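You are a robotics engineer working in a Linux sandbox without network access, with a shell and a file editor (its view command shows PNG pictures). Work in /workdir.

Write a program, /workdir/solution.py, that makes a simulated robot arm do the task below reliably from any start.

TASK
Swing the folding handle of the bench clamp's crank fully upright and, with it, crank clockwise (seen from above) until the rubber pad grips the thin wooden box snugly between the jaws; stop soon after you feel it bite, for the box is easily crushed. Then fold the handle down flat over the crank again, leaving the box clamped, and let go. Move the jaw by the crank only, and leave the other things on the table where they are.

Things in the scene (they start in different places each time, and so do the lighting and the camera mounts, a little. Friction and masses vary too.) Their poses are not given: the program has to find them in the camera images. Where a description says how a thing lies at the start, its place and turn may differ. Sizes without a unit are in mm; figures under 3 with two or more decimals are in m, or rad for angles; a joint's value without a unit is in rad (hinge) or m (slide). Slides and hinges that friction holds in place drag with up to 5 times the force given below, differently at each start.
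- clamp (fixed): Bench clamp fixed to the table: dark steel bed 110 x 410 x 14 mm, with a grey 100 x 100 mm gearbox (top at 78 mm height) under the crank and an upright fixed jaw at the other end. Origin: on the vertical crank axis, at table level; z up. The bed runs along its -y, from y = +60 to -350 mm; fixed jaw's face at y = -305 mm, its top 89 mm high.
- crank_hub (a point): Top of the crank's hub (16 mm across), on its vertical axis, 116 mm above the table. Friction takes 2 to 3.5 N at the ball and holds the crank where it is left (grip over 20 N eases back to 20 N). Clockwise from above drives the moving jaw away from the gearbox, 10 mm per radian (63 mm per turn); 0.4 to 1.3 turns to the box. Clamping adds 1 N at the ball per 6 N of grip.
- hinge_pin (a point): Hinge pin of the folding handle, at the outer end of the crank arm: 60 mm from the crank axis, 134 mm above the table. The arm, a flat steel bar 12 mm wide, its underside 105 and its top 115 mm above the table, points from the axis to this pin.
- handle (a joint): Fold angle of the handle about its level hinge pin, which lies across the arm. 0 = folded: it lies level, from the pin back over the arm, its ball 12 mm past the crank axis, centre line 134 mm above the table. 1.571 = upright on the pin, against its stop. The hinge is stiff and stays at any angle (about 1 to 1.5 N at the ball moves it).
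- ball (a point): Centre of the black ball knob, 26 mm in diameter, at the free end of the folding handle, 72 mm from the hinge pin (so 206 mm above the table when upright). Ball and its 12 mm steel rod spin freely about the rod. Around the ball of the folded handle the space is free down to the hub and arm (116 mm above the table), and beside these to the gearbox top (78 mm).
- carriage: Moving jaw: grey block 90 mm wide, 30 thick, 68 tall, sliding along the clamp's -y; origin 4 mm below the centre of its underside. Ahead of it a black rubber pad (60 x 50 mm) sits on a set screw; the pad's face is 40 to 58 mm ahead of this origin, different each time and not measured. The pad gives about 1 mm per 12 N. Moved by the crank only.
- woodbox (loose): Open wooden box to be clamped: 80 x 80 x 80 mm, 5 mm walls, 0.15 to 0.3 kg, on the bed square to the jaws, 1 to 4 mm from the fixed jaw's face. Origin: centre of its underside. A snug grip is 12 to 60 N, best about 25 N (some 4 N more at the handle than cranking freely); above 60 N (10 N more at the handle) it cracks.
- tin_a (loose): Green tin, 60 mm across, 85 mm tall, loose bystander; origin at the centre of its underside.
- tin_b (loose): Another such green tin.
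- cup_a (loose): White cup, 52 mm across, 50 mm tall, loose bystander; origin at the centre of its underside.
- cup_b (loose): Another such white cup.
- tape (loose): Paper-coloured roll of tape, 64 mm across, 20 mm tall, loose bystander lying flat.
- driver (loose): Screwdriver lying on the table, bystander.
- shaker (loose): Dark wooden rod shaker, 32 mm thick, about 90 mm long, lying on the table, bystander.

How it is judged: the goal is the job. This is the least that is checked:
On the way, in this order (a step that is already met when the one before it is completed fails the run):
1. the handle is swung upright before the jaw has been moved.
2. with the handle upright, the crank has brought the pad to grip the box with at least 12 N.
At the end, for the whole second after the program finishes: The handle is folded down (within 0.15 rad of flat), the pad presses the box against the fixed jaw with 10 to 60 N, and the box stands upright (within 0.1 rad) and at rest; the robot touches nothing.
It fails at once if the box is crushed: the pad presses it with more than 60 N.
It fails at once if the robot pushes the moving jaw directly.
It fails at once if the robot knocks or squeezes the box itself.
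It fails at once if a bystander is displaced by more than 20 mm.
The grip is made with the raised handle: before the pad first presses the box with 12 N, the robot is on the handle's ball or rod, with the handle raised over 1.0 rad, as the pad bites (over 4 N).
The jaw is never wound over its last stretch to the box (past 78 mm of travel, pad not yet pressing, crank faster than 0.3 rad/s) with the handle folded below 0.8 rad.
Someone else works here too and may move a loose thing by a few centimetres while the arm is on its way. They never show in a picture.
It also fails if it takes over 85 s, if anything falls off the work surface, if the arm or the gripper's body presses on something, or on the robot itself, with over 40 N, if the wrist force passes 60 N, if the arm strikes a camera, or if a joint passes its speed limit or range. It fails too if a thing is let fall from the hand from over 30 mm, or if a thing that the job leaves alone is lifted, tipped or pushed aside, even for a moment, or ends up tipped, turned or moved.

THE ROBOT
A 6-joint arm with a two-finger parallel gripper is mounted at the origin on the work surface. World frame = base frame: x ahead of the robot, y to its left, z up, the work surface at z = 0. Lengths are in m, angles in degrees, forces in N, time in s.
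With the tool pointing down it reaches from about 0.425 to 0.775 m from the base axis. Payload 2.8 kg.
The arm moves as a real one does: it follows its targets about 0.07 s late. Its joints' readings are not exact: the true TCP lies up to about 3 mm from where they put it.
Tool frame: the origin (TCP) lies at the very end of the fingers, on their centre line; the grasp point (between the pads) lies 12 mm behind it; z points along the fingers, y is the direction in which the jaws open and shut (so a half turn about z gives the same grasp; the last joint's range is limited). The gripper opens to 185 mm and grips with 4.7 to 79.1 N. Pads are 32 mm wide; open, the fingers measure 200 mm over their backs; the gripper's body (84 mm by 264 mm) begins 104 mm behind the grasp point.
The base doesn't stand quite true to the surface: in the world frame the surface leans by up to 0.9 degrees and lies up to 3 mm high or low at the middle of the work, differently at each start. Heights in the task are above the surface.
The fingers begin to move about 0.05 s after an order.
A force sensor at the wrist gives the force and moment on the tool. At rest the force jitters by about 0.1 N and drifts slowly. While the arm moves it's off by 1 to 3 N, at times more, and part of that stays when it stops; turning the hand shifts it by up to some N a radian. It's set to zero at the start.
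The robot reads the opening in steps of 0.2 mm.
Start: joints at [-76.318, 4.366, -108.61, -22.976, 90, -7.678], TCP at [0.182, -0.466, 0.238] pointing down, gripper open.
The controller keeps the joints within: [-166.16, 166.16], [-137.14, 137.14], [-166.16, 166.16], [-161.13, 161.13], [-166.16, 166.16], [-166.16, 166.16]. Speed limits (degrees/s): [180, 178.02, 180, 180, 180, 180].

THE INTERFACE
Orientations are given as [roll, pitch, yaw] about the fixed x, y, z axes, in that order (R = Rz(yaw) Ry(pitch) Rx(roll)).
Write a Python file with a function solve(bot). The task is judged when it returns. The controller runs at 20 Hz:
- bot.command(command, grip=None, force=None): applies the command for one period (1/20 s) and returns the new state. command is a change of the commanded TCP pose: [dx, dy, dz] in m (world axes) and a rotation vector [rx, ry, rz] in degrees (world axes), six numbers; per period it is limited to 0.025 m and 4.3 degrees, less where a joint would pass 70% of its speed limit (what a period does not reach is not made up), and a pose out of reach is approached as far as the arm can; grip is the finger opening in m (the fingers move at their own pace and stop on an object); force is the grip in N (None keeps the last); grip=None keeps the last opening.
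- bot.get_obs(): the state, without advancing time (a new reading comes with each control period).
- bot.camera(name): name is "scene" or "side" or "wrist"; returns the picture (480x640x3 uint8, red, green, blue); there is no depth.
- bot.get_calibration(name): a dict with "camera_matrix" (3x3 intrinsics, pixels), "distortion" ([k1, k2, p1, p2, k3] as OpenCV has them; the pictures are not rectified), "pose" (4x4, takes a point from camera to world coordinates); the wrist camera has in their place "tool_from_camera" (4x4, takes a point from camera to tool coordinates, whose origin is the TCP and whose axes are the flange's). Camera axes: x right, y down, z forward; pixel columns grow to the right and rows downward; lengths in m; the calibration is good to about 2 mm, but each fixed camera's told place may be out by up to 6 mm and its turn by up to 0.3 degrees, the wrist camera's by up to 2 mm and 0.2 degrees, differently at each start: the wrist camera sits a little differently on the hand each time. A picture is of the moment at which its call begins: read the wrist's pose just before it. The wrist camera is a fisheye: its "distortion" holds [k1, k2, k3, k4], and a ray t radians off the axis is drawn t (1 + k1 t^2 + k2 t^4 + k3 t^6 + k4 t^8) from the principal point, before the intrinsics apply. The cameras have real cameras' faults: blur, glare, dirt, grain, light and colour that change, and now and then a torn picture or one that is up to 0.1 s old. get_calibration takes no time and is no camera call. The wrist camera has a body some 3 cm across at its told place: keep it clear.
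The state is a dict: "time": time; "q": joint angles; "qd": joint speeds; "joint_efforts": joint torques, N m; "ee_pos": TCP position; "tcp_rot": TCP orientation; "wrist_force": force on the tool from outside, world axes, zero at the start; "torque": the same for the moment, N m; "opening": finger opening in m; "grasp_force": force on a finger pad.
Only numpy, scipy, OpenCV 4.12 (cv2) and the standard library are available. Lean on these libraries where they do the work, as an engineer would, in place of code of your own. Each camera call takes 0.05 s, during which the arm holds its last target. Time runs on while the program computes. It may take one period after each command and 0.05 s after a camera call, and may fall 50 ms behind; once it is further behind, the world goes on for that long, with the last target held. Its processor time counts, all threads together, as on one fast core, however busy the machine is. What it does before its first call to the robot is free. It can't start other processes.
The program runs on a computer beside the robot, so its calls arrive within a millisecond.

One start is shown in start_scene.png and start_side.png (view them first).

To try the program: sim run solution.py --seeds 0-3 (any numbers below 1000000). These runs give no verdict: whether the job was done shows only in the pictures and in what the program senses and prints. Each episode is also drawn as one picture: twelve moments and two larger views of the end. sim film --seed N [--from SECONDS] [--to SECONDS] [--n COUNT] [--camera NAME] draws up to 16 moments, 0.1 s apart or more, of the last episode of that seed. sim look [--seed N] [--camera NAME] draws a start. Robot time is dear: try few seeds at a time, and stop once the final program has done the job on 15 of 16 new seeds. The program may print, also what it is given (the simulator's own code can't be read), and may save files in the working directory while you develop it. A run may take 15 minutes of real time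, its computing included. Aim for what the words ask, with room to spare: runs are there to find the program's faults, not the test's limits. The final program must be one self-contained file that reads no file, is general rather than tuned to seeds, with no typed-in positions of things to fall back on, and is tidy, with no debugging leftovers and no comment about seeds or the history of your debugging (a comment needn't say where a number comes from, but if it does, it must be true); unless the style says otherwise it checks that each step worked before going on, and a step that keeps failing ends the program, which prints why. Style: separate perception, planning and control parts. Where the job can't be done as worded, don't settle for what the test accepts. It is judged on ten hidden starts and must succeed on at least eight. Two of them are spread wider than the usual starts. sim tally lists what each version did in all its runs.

View /workdir/start_scene.png

View /workdir/start_side.png

```bash
cd /workdir; ls -la; sim --help; nproc; python3 -c "import cv2,scipy,numpy;print(cv2.__version__,scipy.__version__,numpy.__version__)"
```

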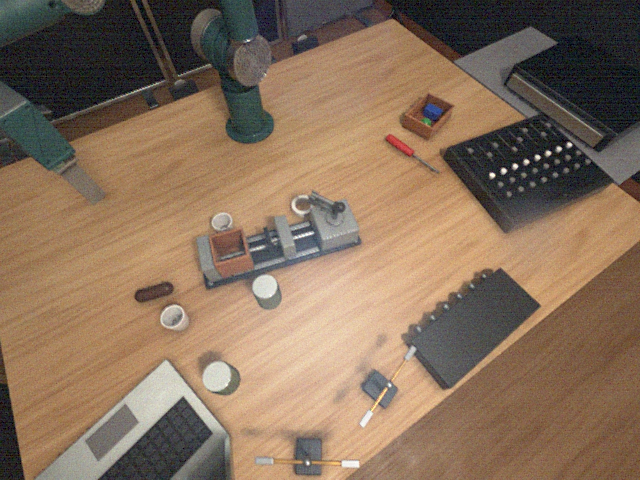

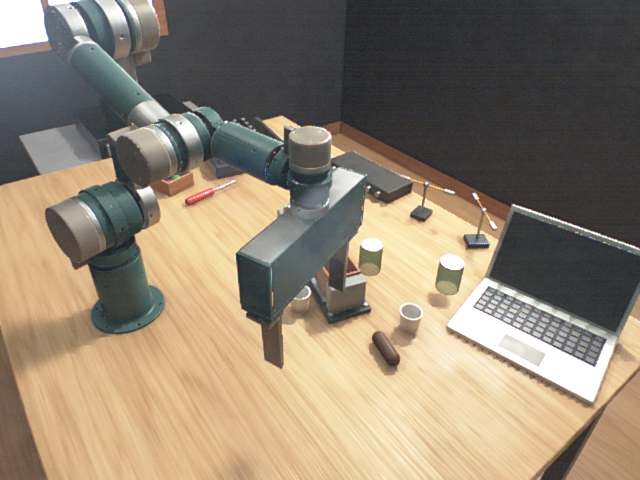

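```text
total 1032
drwxr-xr-x  3 agent agent   4096 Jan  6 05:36 .
drwxr-xr-x 23 root  root    4096 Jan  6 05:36 ..
drwxr-xr-x  2 agent agent   4096 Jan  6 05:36 pics
-rw-r--r--  1 agent agent 590935 Jan  1  1970 start_scene.png
-rw-r--r--  1 agent agent 447546 Jan  1  1970 start_side.png
usage: sim [-h] {run,look,film,tally} ...

positional arguments:
  {run,look,film,tally}

options:
  -h, --help            show this help message and exit
4
4.12.0 1.16.1 2.3.5
```

```bash
cd /workdir; sim run --help; sim look --help; sim film --help; ls pics
cat > probe.py <<'E'
import numpy as np, cv2, pickle
def solve(bot):
    np.set_printoptions(precision=4,suppress=True)
    o=bot.get_obs(); print(o)
    for n in ("scene","side","wrist"):
        print(n,bot.get_calibration(n))
        cv2.imwrite(f"p_{n}.png",bot.camera(n)[:,:,::-1])
E
sim run probe.py --seeds 0; for s in 1 2 3 4 5 6; do sim look --seed $s --camera scene; done
```

```text
usage: sim run [-h] [--seeds SEEDS] [--film] program

positional arguments:
  program

options:
  -h, --help     show this help message and exit
  --seeds SEEDS
  --film
usage: sim look [-h] [--seed SEED] [--camera CAMERA]

options:
  -h, --help       show this help message and exit
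  --seed SEED
  --camera CAMERA
usage: sim film [-h] [--seed SEED] [--from START] [--to STOP] [--n N]
                [--camera CAMERA]

options:
  -h, --help       show this help message and exit
  --seed SEED
  --from START
  --to STOP
  --n N
  --camera CAMERA
seed 0: ran (1.45 s)
  peaks (forces smoothed over 0.04 s; joint_speed as a share of its limit): {'wrist_N': 0.02, 'joint_speed': 0.0}
  printed:
    {'time': 0.0, 'q': array([ -76.3184,    4.3968, -108.6581,  -22.9455,   90.0002,   -7.679 ]), 'qd': array([ 0.0267, -0.0163, -0.0482, -0.0387, -0.044 ,  0.0114]), 'joint_efforts': array([ -0.0444, -27.321 ,  18.1299,  -5.4511,  -0.0088,   0.0162]), 'ee_pos': array([ 0.182 , -0.4652,  0.2377]), 'tcp_rot': array([-179.9852,    0.1083,  -68.6393]), 'wrist_force': array([0., 0., 0.]), 'torque': array([-0.0001, -0.0009,  0.0005]), 'grasp_force': 0.0, 'opening': 0.18456899999999998}
    scene {'camera_matrix': array([[330.2667,   0.    , 319.5   ],
           [  0.    , 330.2667, 239.5   ],
           [  0.    ,   0.    ,   1.    ]]), 'distortion': array([-0.0033,  0.0014,  0.    ,  0.    ,  0.    ]), 'pose': array([[ 0.5365,  0.7275, -0.4277,  0.8571],
           [ 0.8438, -0.4557,  0.2833, -0.2992],
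           [ 0.0112, -0.5129, -0.8584,  0.7657],
           [ 0.    ,  0.    ,  0.    ,  1.    ]])}
    side {'camera_matrix': array([[479.2,   0. , 321.4],
           [  0. , 479.2, 210.7],
           [  0. ,   0. ,   1. ]]), 'distortion': array([ 0.16, -0.22,  0.  ,  0.  ,  0.  ]), 'pose': array([[ 0.7685, -0.3614,  0.528 , -0.1789],
           [-0.6396, -0.4108,  0.6497, -0.9535],
           [-0.0179, -0.837 , -0.5468,  0.8402],
           [ 0.    ,  0.    ,  0.    ,  1.    ]])}
    wrist {'camera_matrix': array([[152.5 ,   0.  , 320.5 ],
           [  0.  , 152.2 , 237.15],
           [  0.  ,   0.  ,   1.  ]]), 'distortion': array([ 0.1013, -0.0175,  0.    ,  0.    ]), 'tool_from_camera': array([[ 0.0004, -0.9781, -0.2083,  0.0691],
           [ 1.    ,  0.0003,  0.0007,  0.0084],
           [-0.0006, -0.2083,  0.9781, -0.2101],
           [ 0.    ,  0.    ,  0.    ,  1.    ]])}
1 run
picture: /workdir/pics/look_1.png
picture: /workdir/pics/look_2.png
picture: /workdir/pics/look_3.png
picture: /workdir/pics/look_4.png
picture: /workdir/pics/look_5.png
picture: /workdir/pics/look_6.png
```

```bash
cd /workdir; python3 -c "
import cv2,numpy as np
I=[cv2.imread(f'pics/look_{i}.png') for i in range(1,7)];print(I[0].shape)
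cv2.imwrite('m.png',np.vstack([np.hstack(I[:3]),np.hstack(I[3:])]))"; ls pics
```

View /workdir/m.png

View /workdir/p_wrist.png

```text
(480, 640, 3)
look_1.png
look_2.png
look_3.png
look_4.png
look_5.png
look_6.png
```

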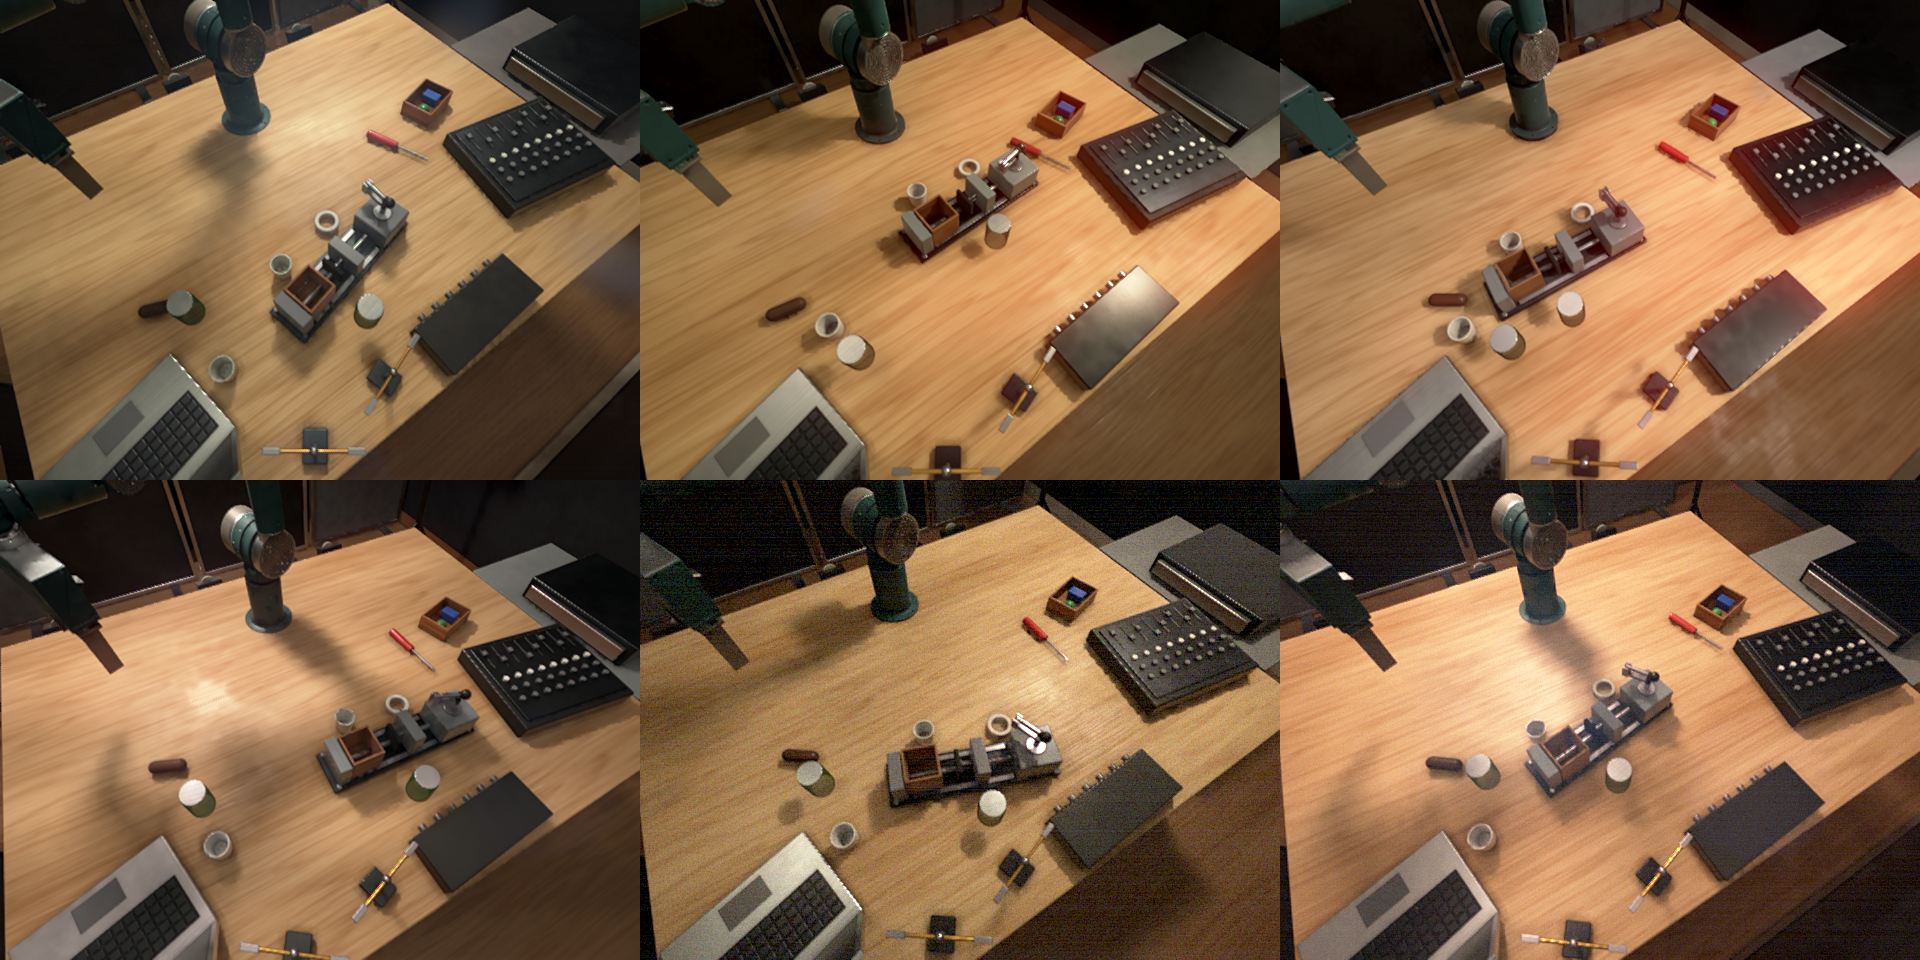

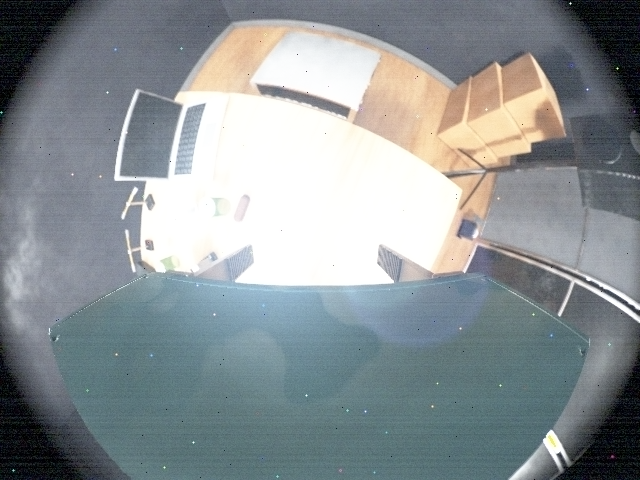

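```bash
cd /workdir; mkdir -p data; cat > probe.py <<'E'
import numpy as np, cv2, pickle, hashlib
def solve(bot):
    cal={n:bot.get_calibration(n) for n in ("scene","side","wrist")}
    ims=[bot.camera("scene") for _ in range(3)]
    k=hashlib.md5(cal['scene']['pose'].tobytes()).hexdigest()[:6]
    pickle.dump(dict(cal=cal,scene=ims),open(f"data/s_{k}.pkl","wb")); print(k)
E
sim run probe.py --seeds 0-11 | grep -v peaks | paste - - -
cat > ortho.py <<'E'
import numpy as np,cv2,pickle,glob
T=[]
for f in sorted(glob.glob('data/s_*.pkl')):
    d=pickle.load(open(f,'rb'));c=d['cal']['scene'];im=np.median(d['scene'],0).astype(np.uint8)
    X,Y=np.meshgrid(np.arange(0.2,0.85,.0015),np.arange(0.35,-0.5,-.0015))
    P=np.stack([X,Y,X*0+.08],-1).reshape(-1,3);W=np.linalg.inv(c['pose'])
    uv=cv2.projectPoints(P,cv2.Rodrigues(W[:3,:3])[0],W[:3,3],c['camera_matrix'],c['distortion'])[0].reshape(*X.shape,2).astype(np.float32)
    o=cv2.remap(im,uv,None,cv2.INTER_CUBIC)[:,:,::-1].copy();cv2.putText(o,f[7:13],(5,20),0,.7,(255,255,255),2);T.append(o)
cv2.imwrite('m.png',np.vstack([np.hstack(T[i:i+4]) for i in (0,4,8)]))
E
python3 ortho.py
```

View /workdir/m.png

```text
seed 0: ran (1.45 s)	  printed:	    296db8
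seed 1: ran (1.45 s)	  printed:	    e657e4
seed 2: ran (1.45 s)	  printed:	    4f1e9f
seed 3: ran (1.45 s)	  printed:	    a20218
seed 4: ran (1.45 s)	  printed:	    835cbb
seed 5: ran (1.45 s)	  printed:	    bbea30
seed 6: ran (1.45 s)	  printed:	    7e0089
seed 7: ran (1.45 s)	  printed:	    9436fc
seed 8: ran (1.45 s)	  printed:	    d9fab4
seed 9: ran (1.45 s)	  printed:	    be37ee
seed 10: ran (1.45 s)	  printed:	    a33939
seed 11: ran (1.45 s)	  printed:	    41d110
12 run
```

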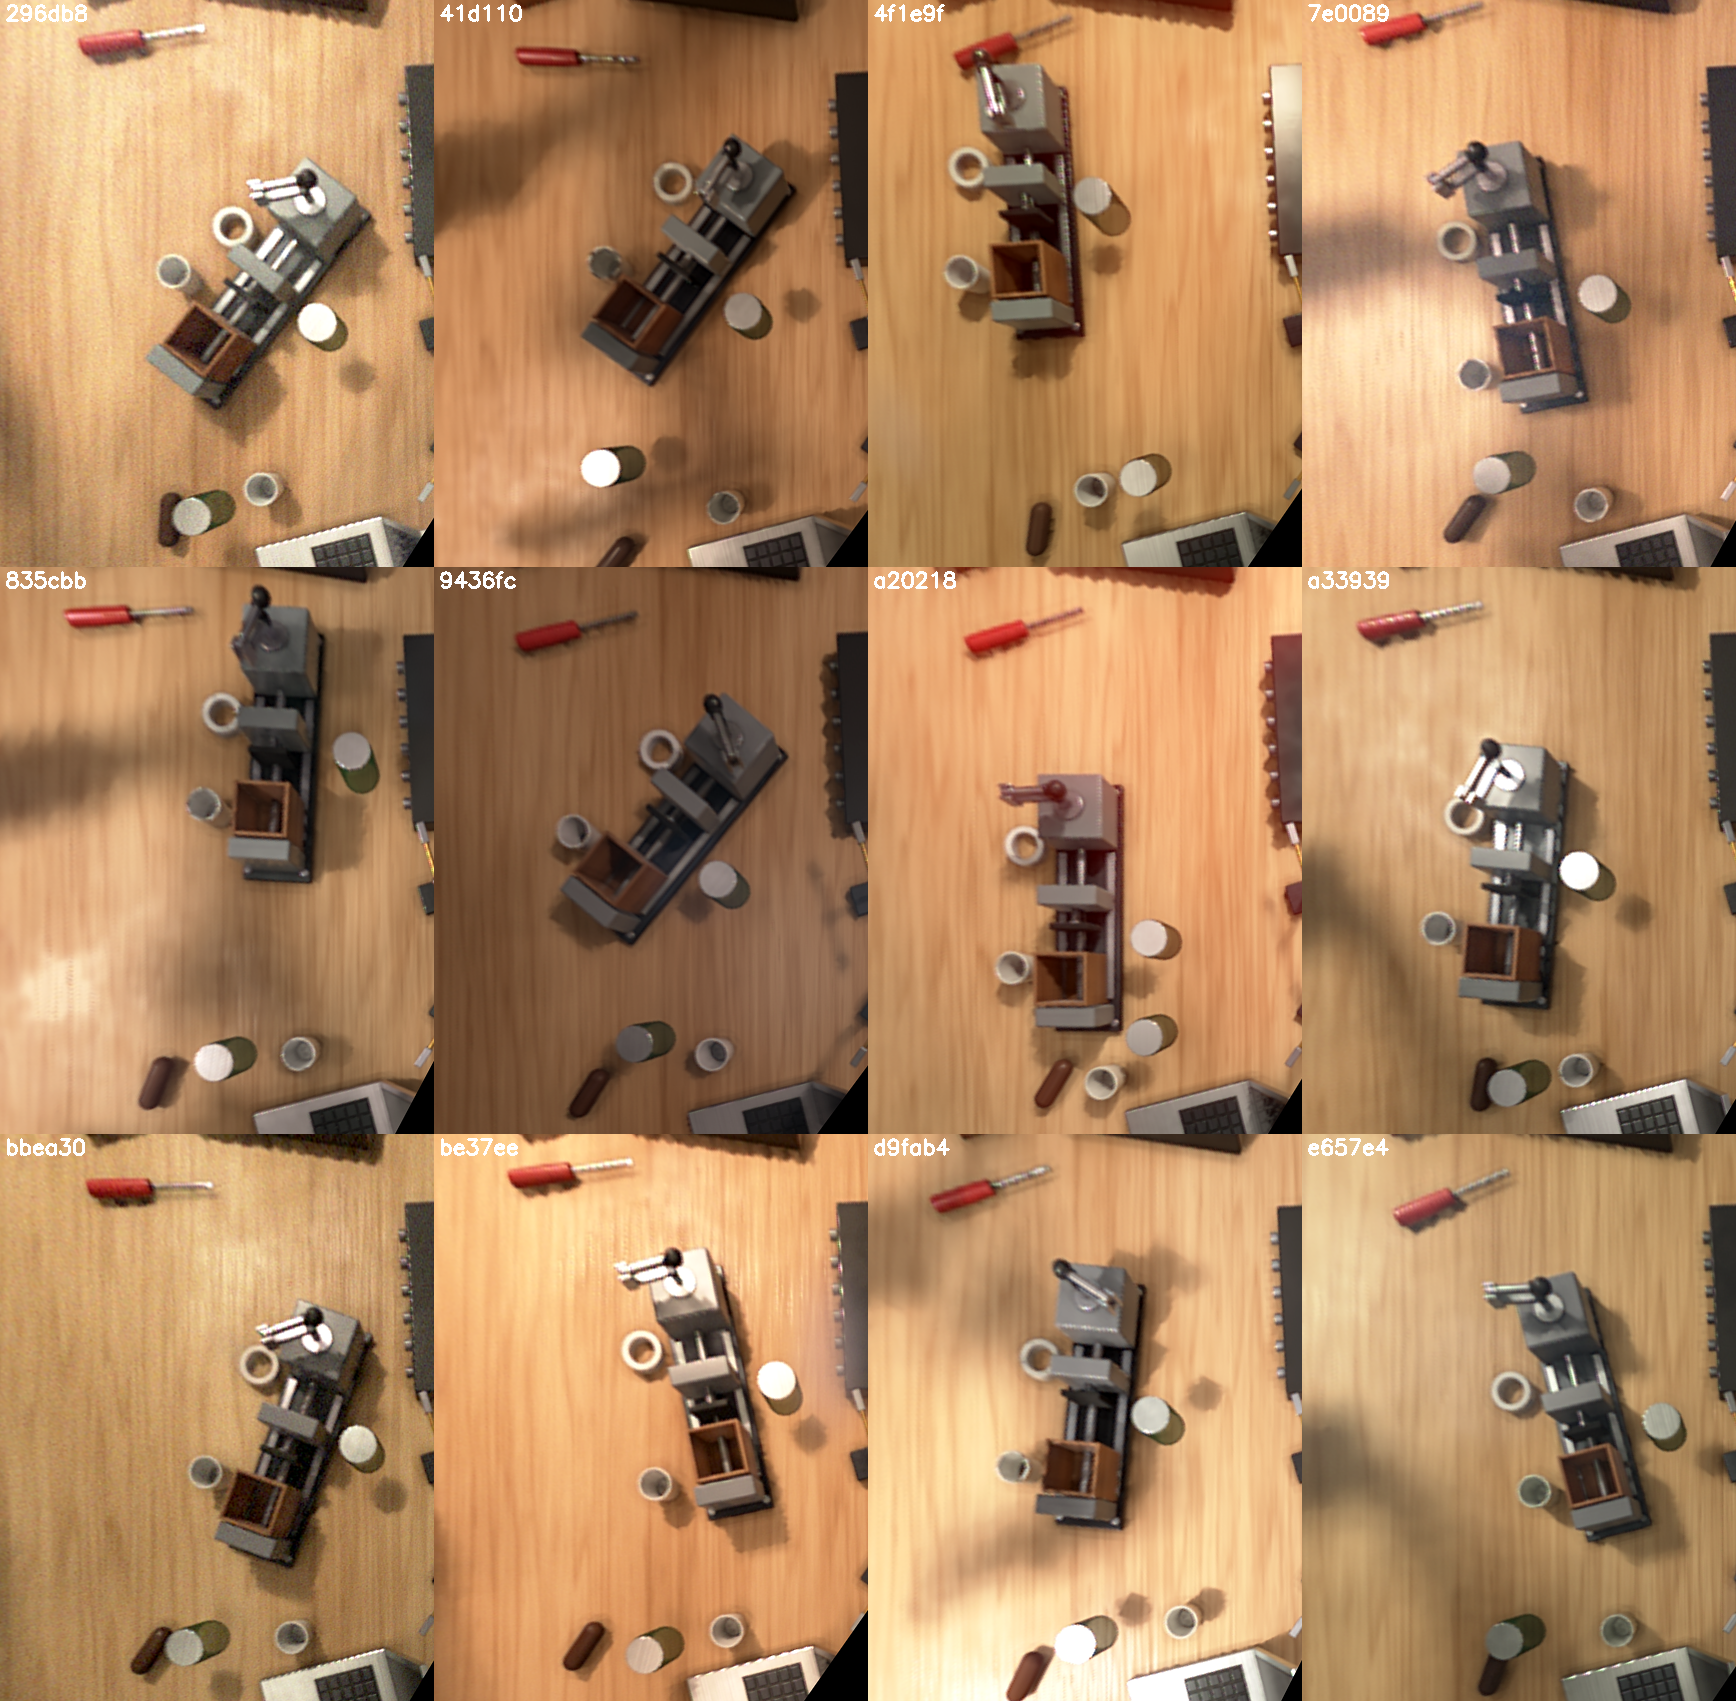

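```bash
cd /workdir; cat > perc.py <<'E'
import numpy as np, cv2
from scipy import ndimage, optimize
from scipy.spatial.transform import Rotation

class View:
    """A picture with the camera model and pose it was taken with."""
    def __init__(self, image, calibration, pose, fisheye):
        self.image = image.astype(np.float32)
        self.K = np.asarray(calibration["camera_matrix"], float)
        self.D = np.asarray(calibration["distortion"], float)
        self.pose = np.asarray(pose, float)
        self.fisheye = fisheye
    def project(self, points):
        points = np.asarray(points, float)
        local = ((points - self.pose[:3, 3]) @ self.pose[:3, :3]).reshape(-1, 1, 3)
        if self.fisheye:
            uv = cv2.fisheye.distortPoints(local[..., :2] / local[..., 2:], self.K, self.D)
        else:
            uv = cv2.projectPoints(local, np.zeros(3), np.zeros(3), self.K, self.D)[0]
        return uv.reshape(*points.shape[:-1], 2)
    def plan(self, xs, ys, z):
        X, Y = np.meshgrid(xs, ys)
        uv = self.project(np.stack([X, Y, np.full_like(X, z)], -1)).astype(np.float32)
        return cv2.remap(self.image, uv, None, cv2.INTER_LINEAR, borderMode=cv2.BORDER_REPLICATE)

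def find_clamp(view):
    cell = 0.005
    xs, ys = np.arange(-0.15, 1.2, cell), np.arange(-0.85, 0.85, cell)
    view = View(cv2.GaussianBlur(view.image, (0, 0), 0.9), {"camera_matrix":view.K,"distortion":view.D}, view.pose, view.fisheye)
    plan = view.plan(xs, ys, 0.083) + 4
    work = (np.abs(xs - 0.52) < 0.25)[None] & (np.abs(ys) < 0.35)[:, None]
    warmth = np.log(plan[..., 0] / plan[..., 2])
    light = np.log(plan[..., 1])
    grey = np.clip(1.4 - 1.6 * warmth / np.median(warmth[work]), 0, 1).astype(np.float32)
    dark = np.clip((np.median(light[work]) - light - 0.2) / 0.5, 0, 1).astype(np.float32)
    other = np.maximum(grey, dark)
    brown = dark * (1 - grey)
    n = 44
    u, v = np.meshgrid(*[np.arange(-n, n + 1) * cell] * 2)
    reach = np.hypot(*np.meshgrid(xs, ys))
    best = []
    for yaw in np.radians(np.arange(0, 360, 4)):
        x = u * np.cos(yaw) + v * np.sin(yaw)
        y = -u * np.sin(yaw) + v * np.cos(yaw) - 0.145
        def patch(half, y0, y1):
            return (np.abs(x) < half) & (y > y0) & (y < y1)
        mean = lambda m: (m / m.sum()).astype(np.float32)
        around = patch(0.11, -0.37, 0.09) & ~patch(0.055, -0.34, 0.055)
        box = patch(0.04, -0.30, -0.225)
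        terms = [(grey, mean(patch(0.05, -0.05, 0.05)) + 0.6*mean(patch(0.045, -0.33, -0.305))-0.6*mean(box)),
                 (other, mean(patch(0.045, -0.30, -0.05)) - 2 * mean(around)),
                 (brown, 0.6*mean(box))]
        score = sum(cv2.filter2D(f, -1, k) for f, k in terms)
        hub = 0.145*np.array([-np.sin(yaw), np.cos(yaw)])
        r=np.hypot(*np.meshgrid(xs+hub[0], ys+hub[1]))
        score[(r<0.35)|(r>0.8)] = -9
        i, j = np.unravel_index(score.argmax(), score.shape)
        best.append((score[i, j], xs[j] + hub[0], ys[i] + hub[1], yaw))
    return sorted(best, reverse=True)
E
cat > t1.py <<'E'
from perc import *
import pickle,glob,time
T=[]
for f in sorted(glob.glob('data/s_*.pkl')):
    d=pickle.load(open(f,'rb'));c=d['cal']['scene'];v=View(np.median(d['scene'],0),c,c['pose'],False)
    t=time.process_time();B=find_clamp(v);s,x,y,a=B[0]
    rival=[b for b in B if np.hypot(b[1]-x,b[2]-y)>.1][0]
    print(f,np.round([s,x,y,np.degrees(a),np.hypot(x,y)],3),np.round(rival,2),time.process_time()-t)
    xs=np.arange(x-.1,x+.1,.001);ys=np.arange(y+.1,y-.1,-.001)
    o=np.ascontiguousarray(v.plan(xs,ys,.078)[:,:,::-1]).astype(np.uint8)
    cv2.polylines(o,[cv2.boxPoints(((100,100),(100,100),-np.degrees(a))).astype(int)],True,(0,255,0));T.append(o[:200,:200])
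cv2.imwrite('m.png',np.vstack([np.hstack(T[i:i+4]) for i in (0,4,8)]))
E
python3 t1.py
```

View /workdir/m.png

```text
data/s_296db8.pkl [1.974e+00 6.680e-01 4.100e-02 3.200e+02 6.690e-01] [1.37 0.51 0.45 1.19] 1.0492185500000002
data/s_41d110.pkl [2.115e+00 6.650e-01 7.700e-02 3.240e+02 6.700e-01] [ 1.49 -0.18 -0.55  1.75] 1.0406035290000002
data/s_4f1e9f.pkl [1.966 0.42  0.205 4.    0.467] [1.39 0.3  0.52 0.35] 0.9973192499999994
data/s_7e0089.pkl [ 1.578  0.495  0.069 16.     0.5  ] [1.39 0.55 0.52 3.14] 0.9796029499999994
data/s_835cbb.pkl [2.141e+00 6.150e-01 2.450e-01 3.560e+02 6.620e-01] [1.48 0.63 0.08 3.14] 1.0553800089999994
data/s_9436fc.pkl [2.134e+00 6.450e-01 8.700e-02 3.240e+02 6.510e-01] [1.46 0.29 0.75 4.75] 1.0810768199999998
data/s_a20218.pkl [ 1.986e+00 -1.500e-01 -5.600e-01  1.800e+02  5.800e-01] [ 1.97  0.51 -0.    0.  ] 1.0935221100000003
data/s_a33939.pkl [1.951e+00 5.150e-01 3.500e-02 3.560e+02 5.160e-01] [1.5  0.26 0.76 4.75] 1.1015271890000005
data/s_bbea30.pkl [1.964e+00 6.750e-01 4.100e-02 3.400e+02 6.760e-01] [1.36 0.24 0.74 4.68] 1.0726770200000004
data/s_be37ee.pkl [ 2.068  0.58   0.127 12.     0.594] [ 1.32  0.19 -0.38  3.49] 1.0205096999999999
data/s_d9fab4.pkl [2.024 0.535 0.1   0.    0.544] [1.5  0.31 0.73 4.75] 0.9894636599999984
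data/s_e657e4.pkl [ 2.223  0.575  0.089 16.     0.582] [ 1.6  -0.18 -0.54  1.75] 1.0145563499999994
```

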